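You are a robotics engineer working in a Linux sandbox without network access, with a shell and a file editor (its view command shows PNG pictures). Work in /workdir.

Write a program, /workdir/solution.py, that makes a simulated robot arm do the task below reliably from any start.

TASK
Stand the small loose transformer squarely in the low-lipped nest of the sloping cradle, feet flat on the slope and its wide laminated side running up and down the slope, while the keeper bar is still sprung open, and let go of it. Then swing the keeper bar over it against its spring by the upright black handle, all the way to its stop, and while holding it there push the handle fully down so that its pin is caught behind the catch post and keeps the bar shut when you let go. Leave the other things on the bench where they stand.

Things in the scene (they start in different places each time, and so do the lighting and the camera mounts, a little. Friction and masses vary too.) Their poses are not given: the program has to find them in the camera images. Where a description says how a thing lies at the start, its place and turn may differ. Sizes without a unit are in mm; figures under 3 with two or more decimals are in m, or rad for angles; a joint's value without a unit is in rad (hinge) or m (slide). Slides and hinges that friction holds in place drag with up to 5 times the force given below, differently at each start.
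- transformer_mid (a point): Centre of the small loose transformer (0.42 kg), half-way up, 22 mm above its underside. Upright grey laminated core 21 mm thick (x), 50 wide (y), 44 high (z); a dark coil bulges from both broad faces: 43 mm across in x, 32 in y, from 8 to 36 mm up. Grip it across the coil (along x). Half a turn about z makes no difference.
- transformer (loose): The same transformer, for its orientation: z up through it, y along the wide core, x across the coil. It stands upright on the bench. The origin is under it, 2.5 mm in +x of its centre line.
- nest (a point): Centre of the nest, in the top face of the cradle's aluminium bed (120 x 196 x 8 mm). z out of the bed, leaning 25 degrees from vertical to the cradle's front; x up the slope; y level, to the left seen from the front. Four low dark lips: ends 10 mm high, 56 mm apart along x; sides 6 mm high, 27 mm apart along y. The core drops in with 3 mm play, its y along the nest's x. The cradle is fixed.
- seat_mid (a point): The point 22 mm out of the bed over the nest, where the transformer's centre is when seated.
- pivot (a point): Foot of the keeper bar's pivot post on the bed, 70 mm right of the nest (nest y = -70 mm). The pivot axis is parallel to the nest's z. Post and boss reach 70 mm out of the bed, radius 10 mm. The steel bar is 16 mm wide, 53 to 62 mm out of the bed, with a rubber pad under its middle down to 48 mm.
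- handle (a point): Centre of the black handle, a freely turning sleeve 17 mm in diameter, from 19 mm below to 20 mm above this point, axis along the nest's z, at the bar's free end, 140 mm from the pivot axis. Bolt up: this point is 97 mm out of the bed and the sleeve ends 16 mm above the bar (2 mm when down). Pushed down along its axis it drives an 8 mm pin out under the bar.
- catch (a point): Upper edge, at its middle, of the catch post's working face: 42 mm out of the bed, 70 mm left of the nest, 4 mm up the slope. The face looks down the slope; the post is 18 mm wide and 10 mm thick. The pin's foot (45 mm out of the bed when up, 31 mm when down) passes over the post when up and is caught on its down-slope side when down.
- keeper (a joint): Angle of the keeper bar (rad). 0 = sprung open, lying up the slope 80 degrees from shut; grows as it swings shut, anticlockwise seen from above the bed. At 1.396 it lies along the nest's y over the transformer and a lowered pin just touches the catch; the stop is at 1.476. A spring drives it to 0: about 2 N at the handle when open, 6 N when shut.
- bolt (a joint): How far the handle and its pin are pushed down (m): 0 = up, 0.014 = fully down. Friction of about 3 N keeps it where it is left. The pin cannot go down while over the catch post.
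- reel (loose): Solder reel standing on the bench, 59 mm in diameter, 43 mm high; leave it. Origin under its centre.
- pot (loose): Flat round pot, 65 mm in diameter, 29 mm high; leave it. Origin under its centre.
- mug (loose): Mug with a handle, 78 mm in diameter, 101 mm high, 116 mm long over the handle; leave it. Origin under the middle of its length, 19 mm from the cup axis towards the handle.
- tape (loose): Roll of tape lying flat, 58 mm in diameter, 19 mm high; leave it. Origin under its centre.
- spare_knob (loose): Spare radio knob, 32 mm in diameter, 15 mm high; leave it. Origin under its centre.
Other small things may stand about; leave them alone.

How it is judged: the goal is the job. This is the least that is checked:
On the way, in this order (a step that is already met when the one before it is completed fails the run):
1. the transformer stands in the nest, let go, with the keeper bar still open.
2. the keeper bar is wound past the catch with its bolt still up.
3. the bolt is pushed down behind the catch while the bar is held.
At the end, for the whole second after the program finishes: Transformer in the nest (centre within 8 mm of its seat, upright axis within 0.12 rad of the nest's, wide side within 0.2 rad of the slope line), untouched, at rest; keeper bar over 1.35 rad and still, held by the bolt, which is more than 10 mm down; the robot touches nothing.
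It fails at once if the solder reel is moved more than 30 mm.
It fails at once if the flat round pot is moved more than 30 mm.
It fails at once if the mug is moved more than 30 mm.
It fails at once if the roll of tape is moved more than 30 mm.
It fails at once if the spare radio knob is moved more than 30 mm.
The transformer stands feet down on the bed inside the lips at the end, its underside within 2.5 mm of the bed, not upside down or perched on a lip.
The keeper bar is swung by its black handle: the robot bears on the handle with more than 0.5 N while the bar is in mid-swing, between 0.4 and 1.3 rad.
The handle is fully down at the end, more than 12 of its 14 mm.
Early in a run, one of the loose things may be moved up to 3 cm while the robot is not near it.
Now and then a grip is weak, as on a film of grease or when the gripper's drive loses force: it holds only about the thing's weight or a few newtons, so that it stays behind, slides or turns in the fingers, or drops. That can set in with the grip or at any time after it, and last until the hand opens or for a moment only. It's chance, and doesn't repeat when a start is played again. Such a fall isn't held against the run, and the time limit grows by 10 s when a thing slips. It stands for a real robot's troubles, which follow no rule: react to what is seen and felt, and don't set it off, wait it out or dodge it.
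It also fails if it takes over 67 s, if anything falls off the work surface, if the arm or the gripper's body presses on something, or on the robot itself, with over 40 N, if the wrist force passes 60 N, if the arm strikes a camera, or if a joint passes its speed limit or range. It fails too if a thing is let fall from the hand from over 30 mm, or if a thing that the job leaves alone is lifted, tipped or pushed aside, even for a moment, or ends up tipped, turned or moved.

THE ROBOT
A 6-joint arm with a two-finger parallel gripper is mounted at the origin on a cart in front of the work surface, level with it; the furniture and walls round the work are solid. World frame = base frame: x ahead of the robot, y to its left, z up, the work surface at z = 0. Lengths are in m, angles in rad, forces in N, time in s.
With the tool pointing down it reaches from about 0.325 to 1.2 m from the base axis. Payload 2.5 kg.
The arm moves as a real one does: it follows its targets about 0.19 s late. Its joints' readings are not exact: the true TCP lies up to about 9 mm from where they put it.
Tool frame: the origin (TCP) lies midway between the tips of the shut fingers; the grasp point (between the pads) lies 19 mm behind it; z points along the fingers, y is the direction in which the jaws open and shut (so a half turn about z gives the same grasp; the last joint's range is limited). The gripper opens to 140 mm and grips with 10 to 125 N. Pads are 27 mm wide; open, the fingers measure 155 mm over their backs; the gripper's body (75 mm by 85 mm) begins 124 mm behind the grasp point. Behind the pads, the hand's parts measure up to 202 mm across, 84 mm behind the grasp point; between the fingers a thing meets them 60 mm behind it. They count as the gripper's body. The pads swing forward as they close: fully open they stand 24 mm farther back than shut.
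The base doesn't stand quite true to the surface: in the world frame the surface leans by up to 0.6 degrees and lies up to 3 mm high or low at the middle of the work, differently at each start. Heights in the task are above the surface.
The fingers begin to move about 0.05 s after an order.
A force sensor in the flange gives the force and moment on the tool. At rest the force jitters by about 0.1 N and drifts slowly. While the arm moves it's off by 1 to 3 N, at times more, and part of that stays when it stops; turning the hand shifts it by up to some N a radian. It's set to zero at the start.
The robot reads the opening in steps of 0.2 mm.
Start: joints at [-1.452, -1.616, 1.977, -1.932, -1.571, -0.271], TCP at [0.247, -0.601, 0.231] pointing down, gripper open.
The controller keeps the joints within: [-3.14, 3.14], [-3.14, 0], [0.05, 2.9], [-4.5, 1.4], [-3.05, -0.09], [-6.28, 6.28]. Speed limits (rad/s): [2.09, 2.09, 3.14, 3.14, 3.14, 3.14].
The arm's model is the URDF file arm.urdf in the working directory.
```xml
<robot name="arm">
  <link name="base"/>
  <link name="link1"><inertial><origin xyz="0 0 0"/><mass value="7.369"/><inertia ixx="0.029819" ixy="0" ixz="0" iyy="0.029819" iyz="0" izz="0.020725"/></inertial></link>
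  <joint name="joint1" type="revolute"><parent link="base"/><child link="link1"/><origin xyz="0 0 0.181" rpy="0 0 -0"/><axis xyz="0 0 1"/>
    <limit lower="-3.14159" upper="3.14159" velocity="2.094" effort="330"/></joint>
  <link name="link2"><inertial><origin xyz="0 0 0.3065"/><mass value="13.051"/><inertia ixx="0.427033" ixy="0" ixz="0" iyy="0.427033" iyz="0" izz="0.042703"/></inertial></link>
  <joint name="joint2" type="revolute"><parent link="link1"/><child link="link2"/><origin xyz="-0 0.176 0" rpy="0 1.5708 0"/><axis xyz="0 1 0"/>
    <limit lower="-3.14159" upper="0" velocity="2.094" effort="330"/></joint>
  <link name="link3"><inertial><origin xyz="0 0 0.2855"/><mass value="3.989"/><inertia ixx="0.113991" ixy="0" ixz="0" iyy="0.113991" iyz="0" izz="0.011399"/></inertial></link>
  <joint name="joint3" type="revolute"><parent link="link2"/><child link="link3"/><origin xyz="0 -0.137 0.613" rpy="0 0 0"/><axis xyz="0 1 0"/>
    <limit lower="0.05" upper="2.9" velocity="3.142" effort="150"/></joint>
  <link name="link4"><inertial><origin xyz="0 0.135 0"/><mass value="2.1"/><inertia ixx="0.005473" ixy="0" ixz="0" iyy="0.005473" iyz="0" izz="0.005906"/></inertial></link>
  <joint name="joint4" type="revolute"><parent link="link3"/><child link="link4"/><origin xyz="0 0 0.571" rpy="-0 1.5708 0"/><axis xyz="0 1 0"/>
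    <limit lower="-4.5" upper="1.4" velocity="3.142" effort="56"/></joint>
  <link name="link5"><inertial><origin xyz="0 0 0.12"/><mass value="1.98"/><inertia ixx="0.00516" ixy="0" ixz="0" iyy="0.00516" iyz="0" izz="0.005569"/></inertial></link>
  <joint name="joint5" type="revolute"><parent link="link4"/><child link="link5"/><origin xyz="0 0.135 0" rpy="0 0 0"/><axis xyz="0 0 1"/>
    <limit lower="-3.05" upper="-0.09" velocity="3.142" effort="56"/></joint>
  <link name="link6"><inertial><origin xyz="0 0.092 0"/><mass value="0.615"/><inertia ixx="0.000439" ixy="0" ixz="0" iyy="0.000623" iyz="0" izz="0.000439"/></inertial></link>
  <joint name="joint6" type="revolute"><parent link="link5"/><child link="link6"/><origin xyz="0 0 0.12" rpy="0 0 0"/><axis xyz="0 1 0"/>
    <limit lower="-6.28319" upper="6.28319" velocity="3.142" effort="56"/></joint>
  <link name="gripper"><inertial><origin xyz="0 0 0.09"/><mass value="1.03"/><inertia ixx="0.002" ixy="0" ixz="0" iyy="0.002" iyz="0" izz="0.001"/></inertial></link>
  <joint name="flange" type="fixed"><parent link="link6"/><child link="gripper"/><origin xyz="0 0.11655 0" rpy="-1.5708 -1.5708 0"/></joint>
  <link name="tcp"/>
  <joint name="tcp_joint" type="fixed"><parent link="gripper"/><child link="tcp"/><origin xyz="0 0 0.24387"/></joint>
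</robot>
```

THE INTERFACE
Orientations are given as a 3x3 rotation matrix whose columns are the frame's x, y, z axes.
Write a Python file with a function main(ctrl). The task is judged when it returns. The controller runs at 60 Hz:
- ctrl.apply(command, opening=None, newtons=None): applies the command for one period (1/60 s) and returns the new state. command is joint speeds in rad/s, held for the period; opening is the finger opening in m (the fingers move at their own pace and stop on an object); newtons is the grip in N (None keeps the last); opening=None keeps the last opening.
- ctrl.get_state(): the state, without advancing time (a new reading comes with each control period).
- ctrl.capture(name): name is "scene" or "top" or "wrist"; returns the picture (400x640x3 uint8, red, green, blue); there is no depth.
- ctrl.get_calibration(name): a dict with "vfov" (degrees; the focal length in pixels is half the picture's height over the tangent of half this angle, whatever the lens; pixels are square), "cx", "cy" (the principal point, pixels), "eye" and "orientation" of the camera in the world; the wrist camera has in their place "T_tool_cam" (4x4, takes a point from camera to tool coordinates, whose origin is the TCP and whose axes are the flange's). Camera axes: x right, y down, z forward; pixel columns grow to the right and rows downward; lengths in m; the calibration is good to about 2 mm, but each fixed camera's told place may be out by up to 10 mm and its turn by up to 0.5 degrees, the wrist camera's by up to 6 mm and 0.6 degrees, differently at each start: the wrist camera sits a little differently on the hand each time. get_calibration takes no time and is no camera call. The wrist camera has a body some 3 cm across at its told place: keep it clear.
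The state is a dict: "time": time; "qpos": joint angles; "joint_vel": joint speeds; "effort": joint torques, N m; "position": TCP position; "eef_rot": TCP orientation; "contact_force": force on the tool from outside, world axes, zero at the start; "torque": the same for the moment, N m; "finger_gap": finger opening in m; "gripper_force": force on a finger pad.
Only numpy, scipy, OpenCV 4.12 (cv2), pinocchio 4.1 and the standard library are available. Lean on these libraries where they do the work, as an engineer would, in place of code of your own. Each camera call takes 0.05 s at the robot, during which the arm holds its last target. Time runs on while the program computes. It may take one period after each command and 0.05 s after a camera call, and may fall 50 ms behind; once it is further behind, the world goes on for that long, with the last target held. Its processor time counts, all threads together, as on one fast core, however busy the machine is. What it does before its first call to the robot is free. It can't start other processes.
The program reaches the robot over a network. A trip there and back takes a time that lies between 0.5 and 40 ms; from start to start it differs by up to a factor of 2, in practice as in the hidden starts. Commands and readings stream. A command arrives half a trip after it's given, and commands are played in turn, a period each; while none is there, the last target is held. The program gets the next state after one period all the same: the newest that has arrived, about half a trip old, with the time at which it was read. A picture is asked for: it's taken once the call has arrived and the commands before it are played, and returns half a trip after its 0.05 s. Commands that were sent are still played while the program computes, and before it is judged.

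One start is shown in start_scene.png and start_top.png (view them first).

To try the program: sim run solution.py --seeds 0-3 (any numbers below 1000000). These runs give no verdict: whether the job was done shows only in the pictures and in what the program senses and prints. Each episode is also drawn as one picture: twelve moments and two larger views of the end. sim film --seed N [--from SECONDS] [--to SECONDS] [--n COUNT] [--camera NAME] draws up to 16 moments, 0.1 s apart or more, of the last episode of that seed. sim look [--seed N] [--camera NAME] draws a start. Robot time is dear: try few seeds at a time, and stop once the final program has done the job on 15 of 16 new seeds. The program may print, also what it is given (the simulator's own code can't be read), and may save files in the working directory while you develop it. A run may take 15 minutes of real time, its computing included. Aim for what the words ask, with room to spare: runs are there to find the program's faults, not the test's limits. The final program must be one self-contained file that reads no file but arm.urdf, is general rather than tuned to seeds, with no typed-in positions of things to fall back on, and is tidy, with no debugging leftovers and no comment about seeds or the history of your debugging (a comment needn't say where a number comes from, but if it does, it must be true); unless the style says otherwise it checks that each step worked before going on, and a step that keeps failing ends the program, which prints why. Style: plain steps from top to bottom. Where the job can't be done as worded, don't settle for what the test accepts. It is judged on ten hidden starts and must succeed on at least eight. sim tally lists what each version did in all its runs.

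View /workdir/start_scene.png

View /workdir/start_top.png

```bash
cd /workdir; ls -la; sim --help; sim run --help; sim look --help; sim film --help; nproc; python --version; cat arm.urdf | head -50
```

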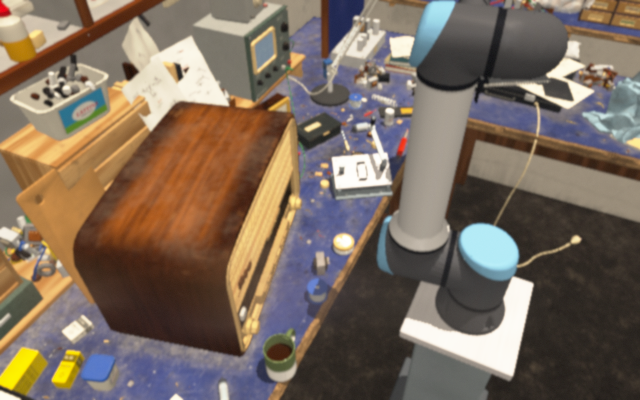

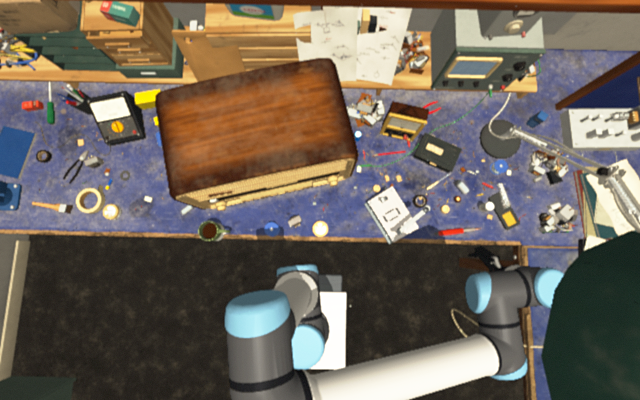

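```text
total 780
drwxr-xr-x  3 agent agent   4096 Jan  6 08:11 .
drwxr-xr-x 23 root  root    4096 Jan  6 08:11 ..
-rw-r--r--  1 agent agent   2862 Jan  1  1970 arm.urdf
drwxr-xr-x  2 agent agent   4096 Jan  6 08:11 pics
-rw-r--r--  1 agent agent 372273 Jan  1  1970 start_scene.png
-rw-r--r--  1 agent agent 406558 Jan  1  1970 start_top.png
usage: sim [-h] {run,look,film,tally} ...

positional arguments:
  {run,look,film,tally}

options:
  -h, --help            show this help message and exit
usage: sim run [-h] [--seeds SEEDS] [--film] program

positional arguments:
  program

options:
  -h, --help     show this help message and exit
  --seeds SEEDS
  --film
usage: sim look [-h] [--seed SEED] [--camera CAMERA]

options:
  -h, --help       show this help message and exit
  --seed SEED
  --camera CAMERA
usage: sim film [-h] [--seed SEED] [--from START] [--to STOP] [--n N]
                [--camera CAMERA]

options:
  -h, --help       show this help message and exit
  --seed SEED
  --from START
  --to STOP
  --n N
  --camera CAMERA
4
Python 3.13.15
<robot name="arm">
  <link name="base"/>
  <link name="link1"><inertial><origin xyz="0 0 0"/><mass value="7.369"/><inertia ixx="0.029819" ixy="0" ixz="0" iyy="0.029819" iyz="0" izz="0.020725"/></inertial></link>
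  <joint name="joint1" type="revolute"><parent link="base"/><child link="link1"/><origin xyz="0 0 0.181" rpy="0 0 -0"/><axis xyz="0 0 1"/>
    <limit lower="-3.14159" upper="3.14159" velocity="2.094" effort="330"/></joint>
  <link name="link2"><inertial><origin xyz="0 0 0.3065"/><mass value="13.051"/><inertia ixx="0.427033" ixy="0" ixz="0" iyy="0.427033" iyz="0" izz="0.042703"/></inertial></link>
  <joint name="joint2" type="revolute"><parent link="link1"/><child link="link2"/><origin xyz="-0 0.176 0" rpy="0 1.5708 0"/><axis xyz="0 1 0"/>
    <limit lower="-3.14159" upper="0" velocity="2.094" effort="330"/></joint>
  <link name="link3"><inertial><origin xyz="0 0 0.2855"/><mass value="3.989"/><inertia ixx="0.113991" ixy="0" ixz="0" iyy="0.113991" iyz="0" izz="0.011399"/></inertial></link>
  <joint name="joint3" type="revolute"><parent link="link2"/><child link="link3"/><origin xyz="0 -0.137 0.613" rpy="0 0 0"/><axis xyz="0 1 0"/>
    <limit lower="0.05" upper="2.9" velocity="3.142" effort="150"/></joint>
  <link name="link4"><inertial><origin xyz="0 0.135 0"/><mass value="2.1"/><inertia ixx="0.005473" ixy="0" ixz="0" iyy="0.005473" iyz="0" izz="0.005906"/></inertial></link>
  <joint name="joint4" type="revolute"><parent link="link3"/><child link="link4"/><origin xyz="0 0 0.571" rpy="-0 1.5708 0"/><axis xyz="0 1 0"/>
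    <limit lower="-4.5" upper="1.4" velocity="3.142" effort="56"/></joint>
  <link name="link5"><inertial><origin xyz="0 0 0.12"/><mass value="1.98"/><inertia ixx="0.00516" ixy="0" ixz="0" iyy="0.00516" iyz="0" izz="0.005569"/></inertial></link>
  <joint name="joint5" type="revolute"><parent link="link4"/><child link="link5"/><origin xyz="0 0.135 0" rpy="0 0 0"/><axis xyz="0 0 1"/>
    <limit lower="-3.05" upper="-0.09" velocity="3.142" effort="56"/></joint>
  <link name="link6"><inertial><origin xyz="0 0.092 0"/><mass value="0.615"/><inertia ixx="0.000439" ixy="0" ixz="0" iyy="0.000623" iyz="0" izz="0.000439"/></inertial></link>
  <joint name="joint6" type="revolute"><parent link="link5"/><child link="link6"/><origin xyz="0 0 0.12" rpy="0 0 0"/><axis xyz="0 1 0"/>
    <limit lower="-6.28319" upper="6.28319" velocity="3.142" effort="56"/></joint>
  <link name="gripper"><inertial><origin xyz="0 0 0.09"/><mass value="1.03"/><inertia ixx="0.002" ixy="0" ixz="0" iyy="0.002" iyz="0" izz="0.001"/></inertial></link>
  <joint name="flange" type="fixed"><parent link="link6"/><child link="gripper"/><origin xyz="0 0.11655 0" rpy="-1.5708 -1.5708 0"/></joint>
  <link name="tcp"/>
  <joint name="tcp_joint" type="fixed"><parent link="gripper"/><child link="tcp"/><origin xyz="0 0 0.24387"/></joint>
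</robot>
```

```bash
cd /workdir; for s in 0 1 2 3; do sim look --seed $s; done; sim look --seed 0 --camera wrist; sim look --seed 0 --camera top; ls pics; sim tally
```

```text
picture: /workdir/pics/look_1.png
picture: /workdir/pics/look_2.png
picture: /workdir/pics/look_3.png
picture: /workdir/pics/look_4.png
picture: /workdir/pics/look_5.png
picture: /workdir/pics/look_6.png
look_1.png
look_2.png
look_3.png
look_4.png
look_5.png
look_6.png
no runs yet
```

View /workdir/pics/look_1.png

View /workdir/pics/look_2.png

View /workdir/pics/look_5.png

View /workdir/pics/look_6.png

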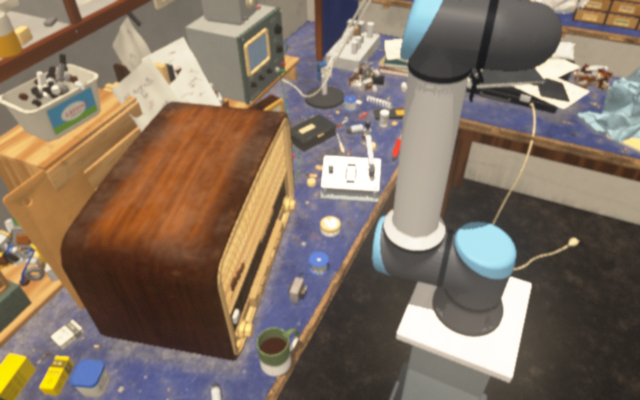

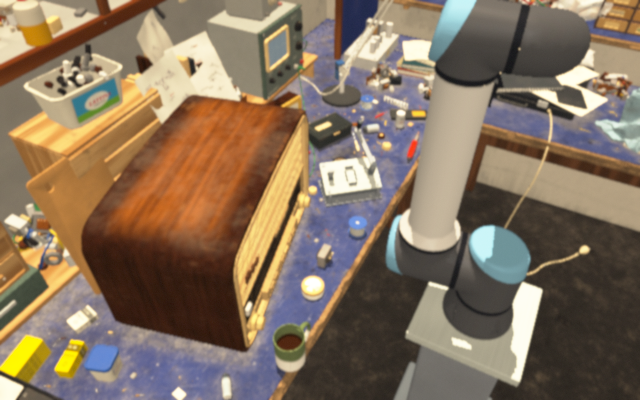

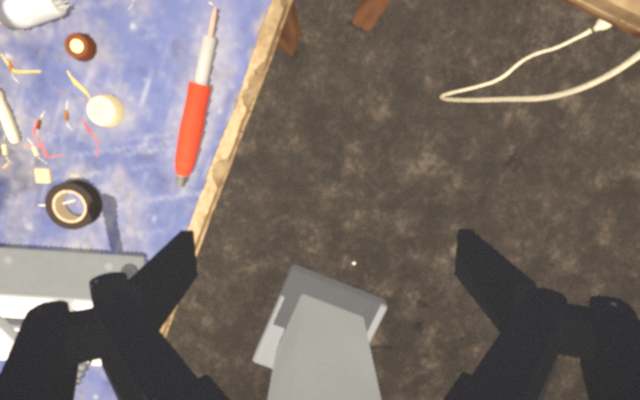

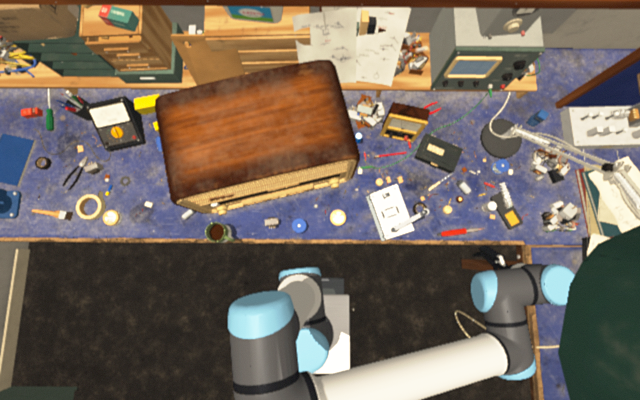

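```bash
cd /workdir; mkdir -p dev data; cat > dev/probe0.py <<'E'
import numpy as np, cv2, pickle, time
def main(ctrl):
    s=ctrl.get_state(); print(s)
    d={}
    for n in ("scene","top","wrist"):
        c=ctrl.get_calibration(n); print(n,c)
        d[n]=(ctrl.capture(n),c)
    d['s']=s
    pickle.dump(d,open('/workdir/data/p0_%d.pkl'%int(time.time()*1000),'wb'))
E
sim run dev/probe0.py --seeds 0; ls data
for s in 1 2 3 4 5 6 7 8 9 10 11; do sim look --seed $s --camera top; done
```

```text
seed 0: ran (1.53 s)
  peaks (forces smoothed over 0.04 s; joint_speed as a share of its limit): {'wrist_N': 0.03, 'joint_speed': 0.0}
  printed:
    {'time': 0.0, 'qpos': array([-1.45201971, -1.61631075,  1.97743749, -1.9318925 , -1.57079923,
           -0.27105105]), 'joint_vel': array([ 0.00099822, -0.00019328, -0.00046486, -0.00057245, -0.00012159,
           -0.00031019]), 'effort': array([-1.94085455e-01, -3.98388154e+01, -4.48904951e+01, -4.30183749e+00,
            6.65425860e-03,  1.30158891e-03]), 'position': array([ 0.24698427, -0.60123746,  0.23119492]), 'eef_rot': array([[ 3.80029017e-01, -9.24974565e-01, -6.50281992e-06],
           [-9.24974565e-01, -3.80029017e-01,  3.00089009e-05],
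           [-3.02287303e-05, -5.38931008e-06, -1.00000000e+00]]), 'contact_force': array([0., 0., 0.]), 'torque': array([-6.34503825e-05, -8.92767152e-04,  5.40044135e-04]), 'gripper_force': 0.0, 'finger_gap': 0.139968}
    scene {'vfov': 43.68275104257276, 'cx': 316.50836808508006, 'cy': 199.03765389224594, 'eye': array([8.38364534e-04, 8.91413753e-01, 1.17893477e+00]), 'orientation': array([[-0.90338495, -0.28212763,  0.32295452],
           [-0.4283728 ,  0.62848955, -0.64922848],
           [-0.01980825, -0.72484818, -0.68862381]])}
    top {'vfov': 60.60603636838956, 'cx': 324.55630012450723, 'cy': 199.1789447956065, 'eye': array([ 0.32659103, -0.06284281,  1.4476363 ]), 'orientation': array([[-2.24006611e-04, -9.88125604e-01,  1.53648106e-01],
           [-9.99993072e-01,  7.92221709e-04,  3.63694360e-03],
           [-3.71548046e-03, -1.53646227e-01, -9.88118936e-01]])}
    wrist {'vfov': 54.120668489097675, 'cx': 321.3626216579514, 'cy': 192.32597014314507, 'T_tool_cam': array([[-7.38769518e-04, -9.73352128e-01, -2.29314388e-01,
             7.54968861e-02],
           [ 9.99999708e-01, -7.63631404e-04,  1.96801862e-05,
            -2.04441534e-03],
           [-1.94267419e-04, -2.29314306e-01,  9.73352409e-01,
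            -2.23645575e-01],
           [ 0.00000000e+00,  0.00000000e+00,  0.00000000e+00,
             1.00000000e+00]])}
1 run
p0_1799223134152.pkl
picture: /workdir/pics/look_7.png
picture: /workdir/pics/look_8.png
picture: /workdir/pics/look_9.png
picture: /workdir/pics/look_10.png
picture: /workdir/pics/look_11.png
picture: /workdir/pics/look_12.png
picture: /workdir/pics/look_13.png
picture: /workdir/pics/look_14.png
picture: /workdir/pics/look_15.png
picture: /workdir/pics/look_16.png
picture: /workdir/pics/look_17.png
```

```bash
cd /workdir; cat > dev/mont.py <<'E'
import cv2,numpy as np
ims=[cv2.imread(f'pics/look_{i}.png') for i in range(6,18)]
cr=[cv2.resize(i[160:260,180:480],None,fx=2.6,fy=2.6,interpolation=cv2.INTER_CUBIC) for i in ims]
cv2.imwrite('data/m.png',np.vstack([np.hstack(cr[i:i+2]) for i in range(0,12,2)]))
E
python dev/mont.py
```

View /workdir/data/m.png

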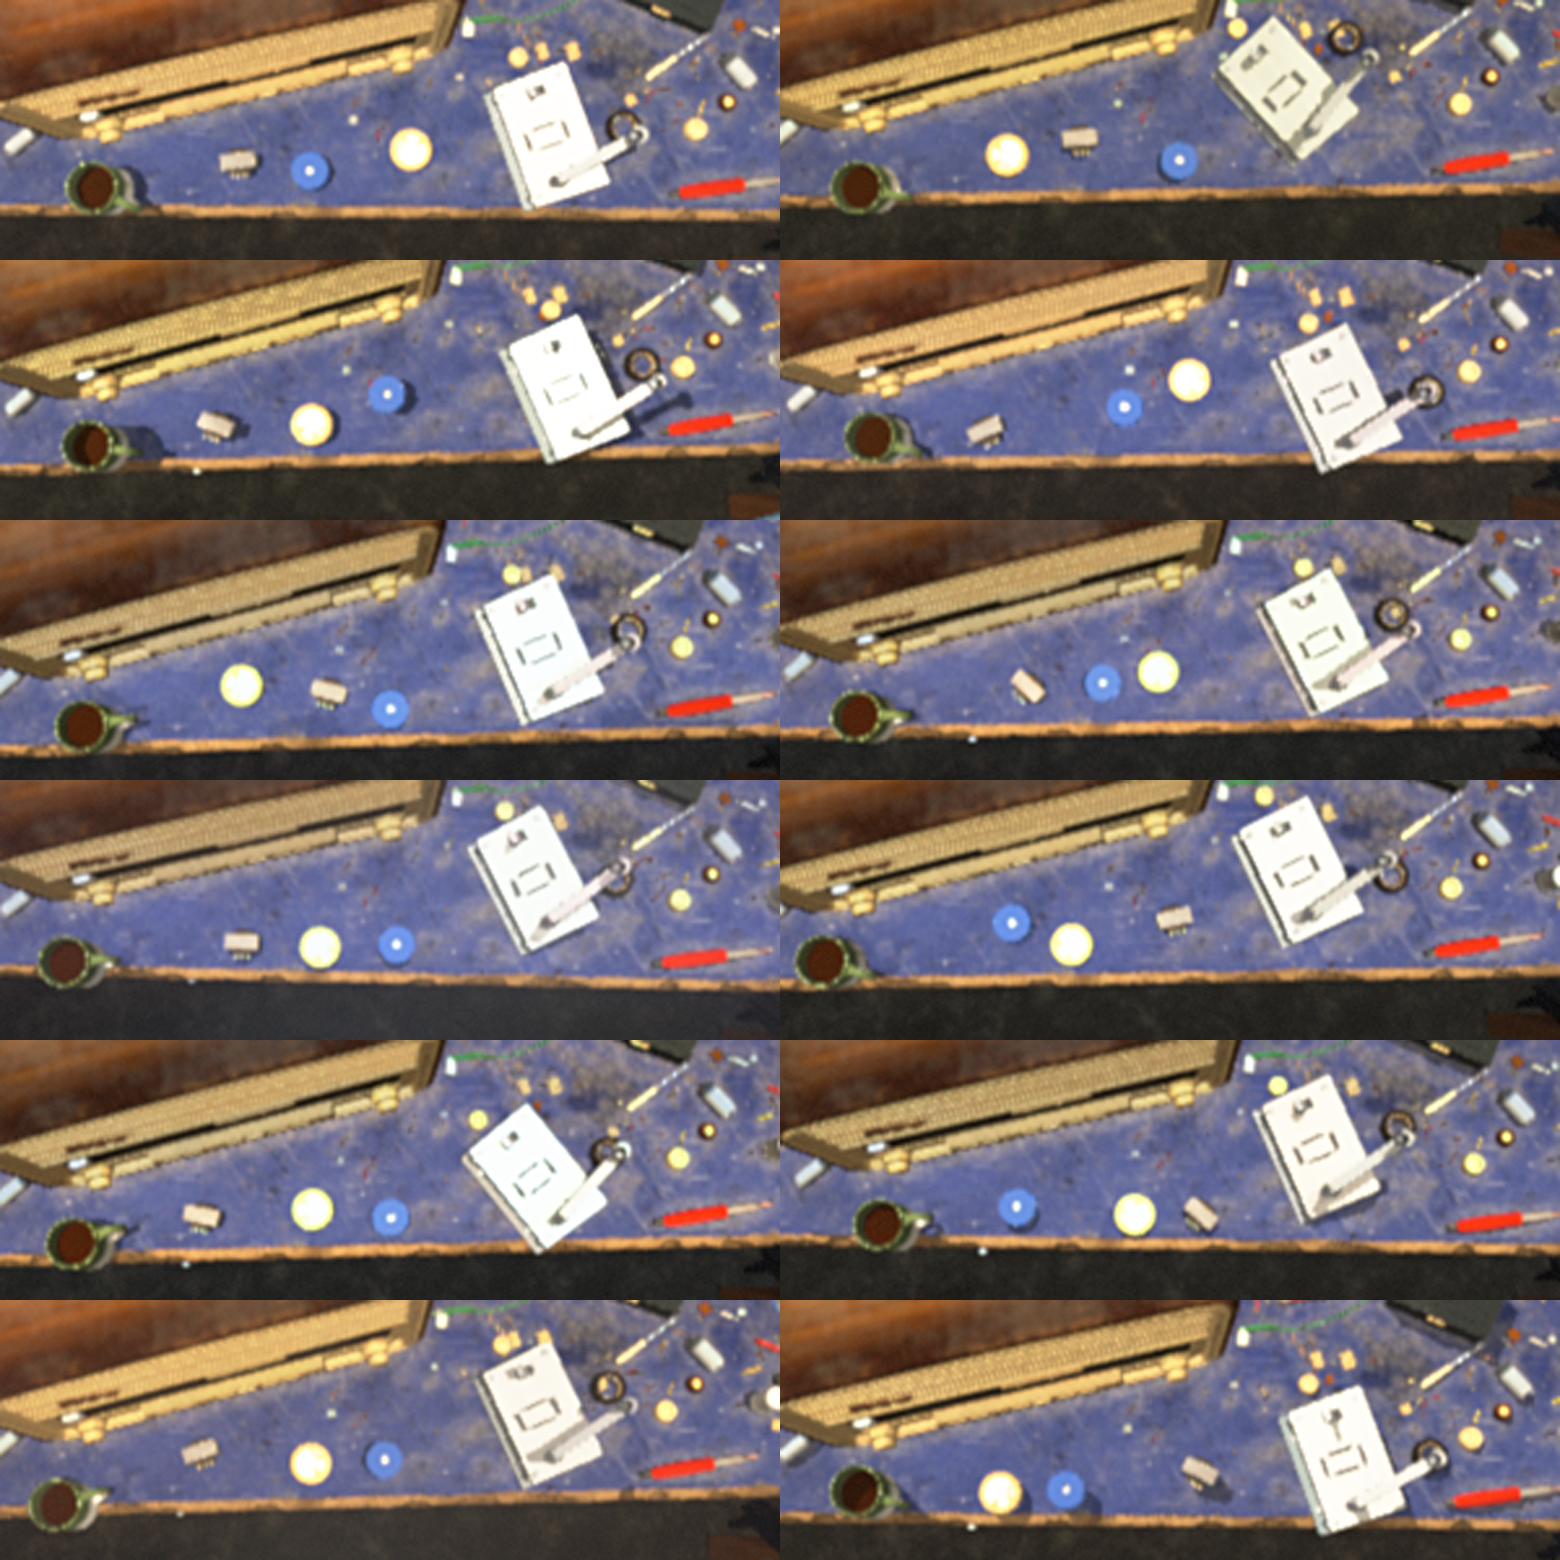

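```bash
cd /workdir; cat > dev/tri.py <<'E'
import pickle,glob,numpy as np,cv2
d=pickle.load(open(glob.glob('data/p0_*')[0],'rb'))
def ray(n,u,v):
    c=d[n][1];f=200/np.tan(np.radians(c['vfov']/2));r=c['orientation']@np.array([(u-c['cx'])/f,(v-c['cy'])/f,1]);return c['eye'],r/np.linalg.norm(r)
def tri(a,b):
    A=np.zeros((3,3));B=np.zeros(3)
    for o,r in (ray('scene',*a),ray('top',*b)):
        P=np.eye(3)-np.outer(r,r);A+=P;B+=P@o
    return np.linalg.solve(A,B).round(3)
def pl(n,u,v,z):
    o,r=ray(n,u,v);return (o+r*(z-o[2])/r[2]).round(3)
print('radio top front right',tri((288,115),(354,152)),'top front left',tri((215,278),(175,198)))
print('bottom FL',pl('scene',238,358,0),'bottom FR',pl('scene',293,205,0))
print('nest',tri((351,173),(390,212)),'trafo',tri((298,286),(272,222)), 'mug',tri((274,345),(217,232)))
print('edge',pl('top',100,240,0),pl('top',320,241,0),pl('top',500,242,0))
cv2.imwrite('data/m.png',np.vstack([cv2.resize(d[n][0][:,:,::-1],None,fx=2,fy=2,interpolation=cv2.INTER_CUBIC) for n in('scene','top')]))
E
python dev/tri.py
```

View /workdir/data/m.png

```text
radio top front right [ 0.632 -0.162  0.364] top front left [0.489 0.418 0.357]
bottom FL [0.484 0.4   0.   ] bottom FR [ 0.614 -0.161  0.   ]
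nest [ 0.481 -0.327  0.06 ] trafo [0.442 0.157 0.033] mug [0.399 0.368 0.078]
edge [0.378 0.889 0.   ] [ 0.374 -0.038  0.   ] [ 0.369 -0.793  0.   ]
```

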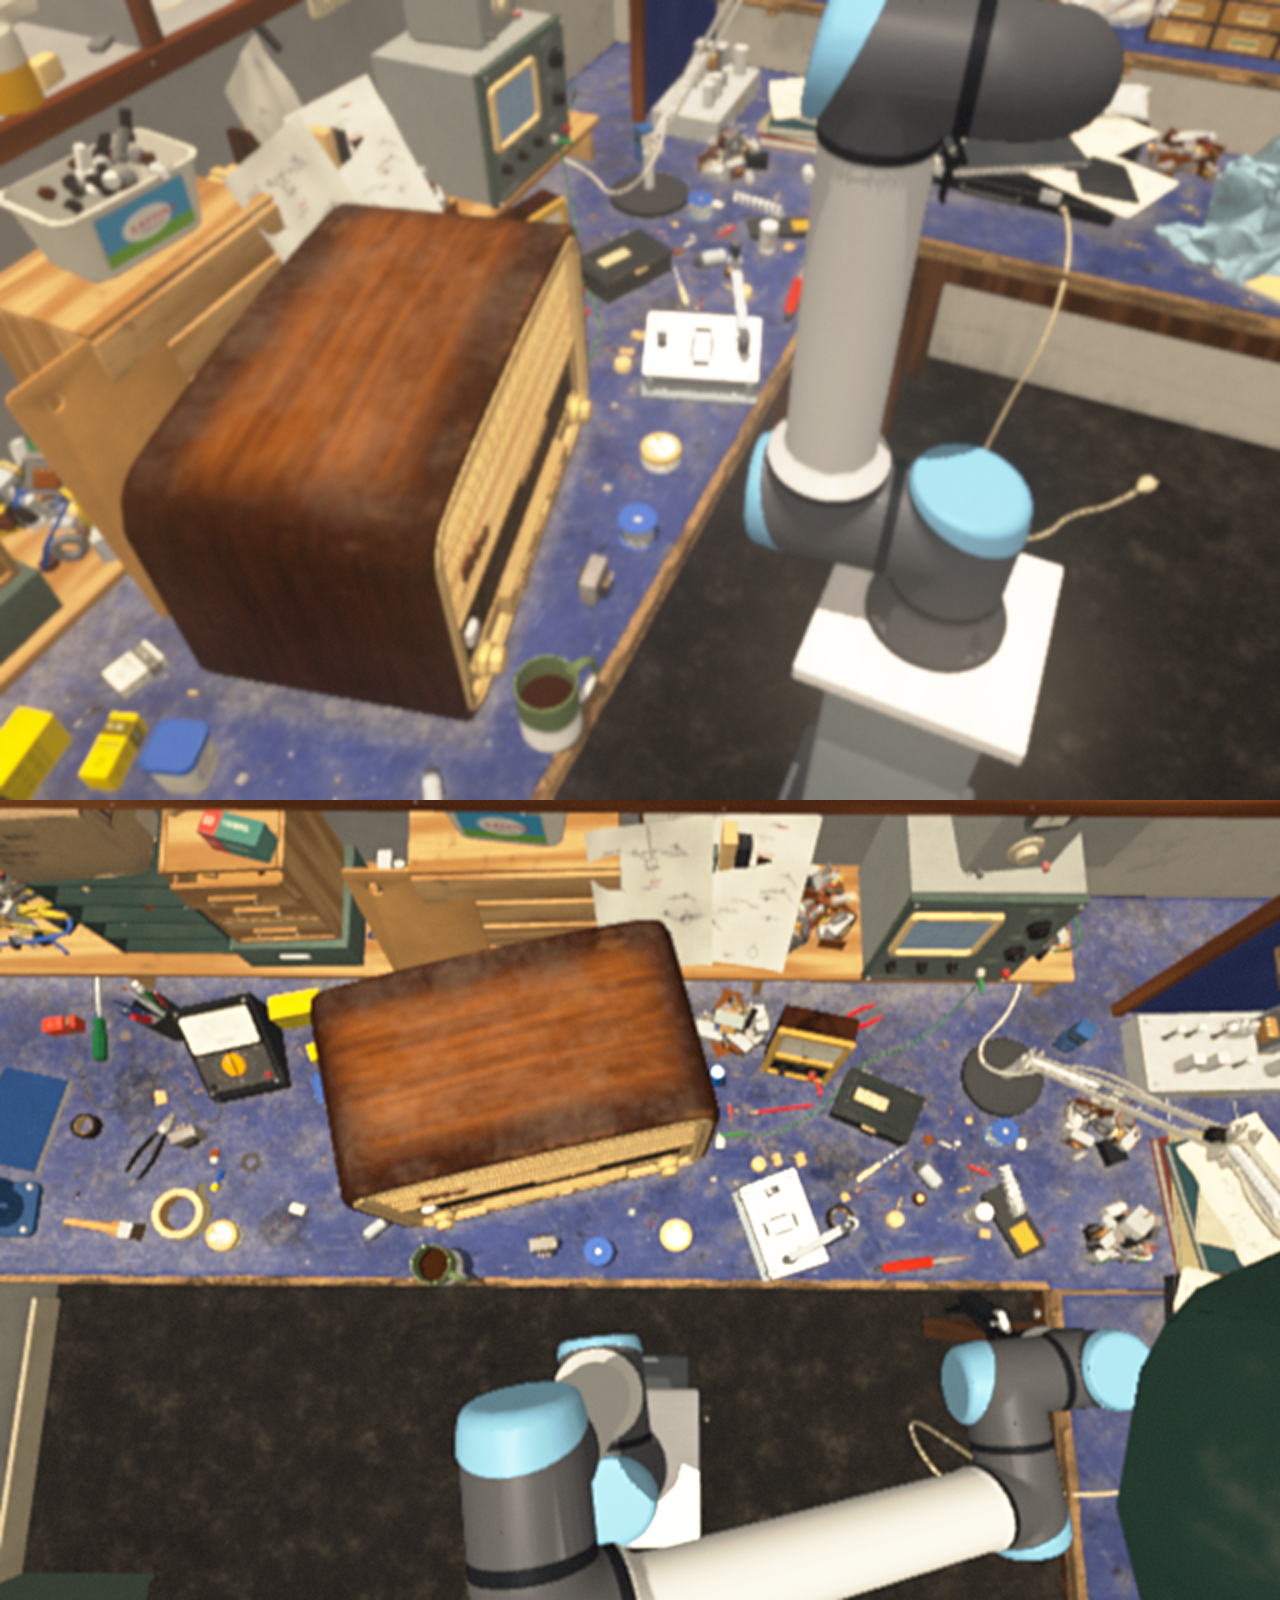

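```bash
cd /workdir; cat > dev/probe1.py <<'E'
import numpy as np, cv2, pickle, time, pinocchio as pin
from scipy.spatial.transform import Rotation as Rot
M=pin.buildModelFromUrdf('arm.urdf');D=M.createData();TCP=M.getFrameId('tcp')
def fk(q):
    pin.framesForwardKinematics(M,D,q);return D.oMf[TCP].copy()
def ik(T,q):
    q=q.copy()
    for _ in range(20):
        e=pin.log6(fk(q).actInv(T)).vector
        if np.abs(e).max()<1e-6:break
        q+=np.linalg.solve(pin.computeFrameJacobian(M,D,q,TCP,pin.LOCAL),e)
    return q
def main(ctrl):
    s=ctrl.get_state();q=s['qpos'].copy();log=[];shots=[]
    def step(qn,**k):
        nonlocal q
        s=ctrl.apply((qn-q)*60,**k);q=qn;log.append((q.copy(),s))
    def move(R,p,T):
        A=fk(q);w=pin.log3(A.rotation.T@R);n=int(T*60)
        for i in range(1,n+1):
            u=i/n;u=u**3*(10-15*u+6*u*u)
            step(ik(pin.SE3(A.rotation@pin.exp3(w*u),A.translation+u*(p-A.translation)),q))
    def wait(t,**k):
        for _ in range(int(t*60)):step(q,**k)
    def shot():
        shots.append((ctrl.capture('wrist'),ctrl.get_state()))
    N=Rot.from_euler('ZY',[-70,-25],degrees=True).as_matrix();n0=np.array([.481,-.327,.06])
    F=np.diag([1,-1,-1.])
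    shot()
    wait(.1,opening=.07)
    move(N@F,n0+N@[0,0,.17],1.6);wait(.6);shot()
    move(N@F,n0+N@[0.05,0,.16],.7);wait(.5);shot()
    move(N@F,n0+N@[0,0,.09],.8);wait(.5);shot()
    move(N@F,n0+N@[0,0,.04],.8);wait(.5);shot()
    move(N@F,n0+N@[0,0,.17],.8)
    R=Rot.from_euler('Z',-90,degrees=True).as_matrix()@F
    move(R,np.array([.43,.157,.15]),1.8);wait(.5);shot()
    move(R,np.array([.43,.157,.07]),.8);wait(.5);shot()
    for o in (.14*0+.045,.017,0):
        wait(.7,opening=o);shot()
    pickle.dump((log,shots,ctrl.get_calibration('wrist')),open('/workdir/data/p1.pkl','wb'))
E
sim run dev/probe1.py --seeds 0
python -c "
import pickle,cv2,numpy as np
log,sh,c=pickle.load(open('data/p1.pkl','rb'))
im=[s[0][:,:,::-1] for s in sh]
cv2.imwrite('data/m.png',np.vstack([np.hstack(im[i:i+2]) for i in range(0,10,2)]))
"
```

View /workdir/data/m.png

```text
seed 0: ran (14.72 s)
  peaks (forces smoothed over 0.04 s; joint_speed as a share of its limit): {'wrist_N': 1.59, 'joint_speed': 0.45}
seed 0 drawn, picture: /workdir/pics/film_2_0.png
1 run
```

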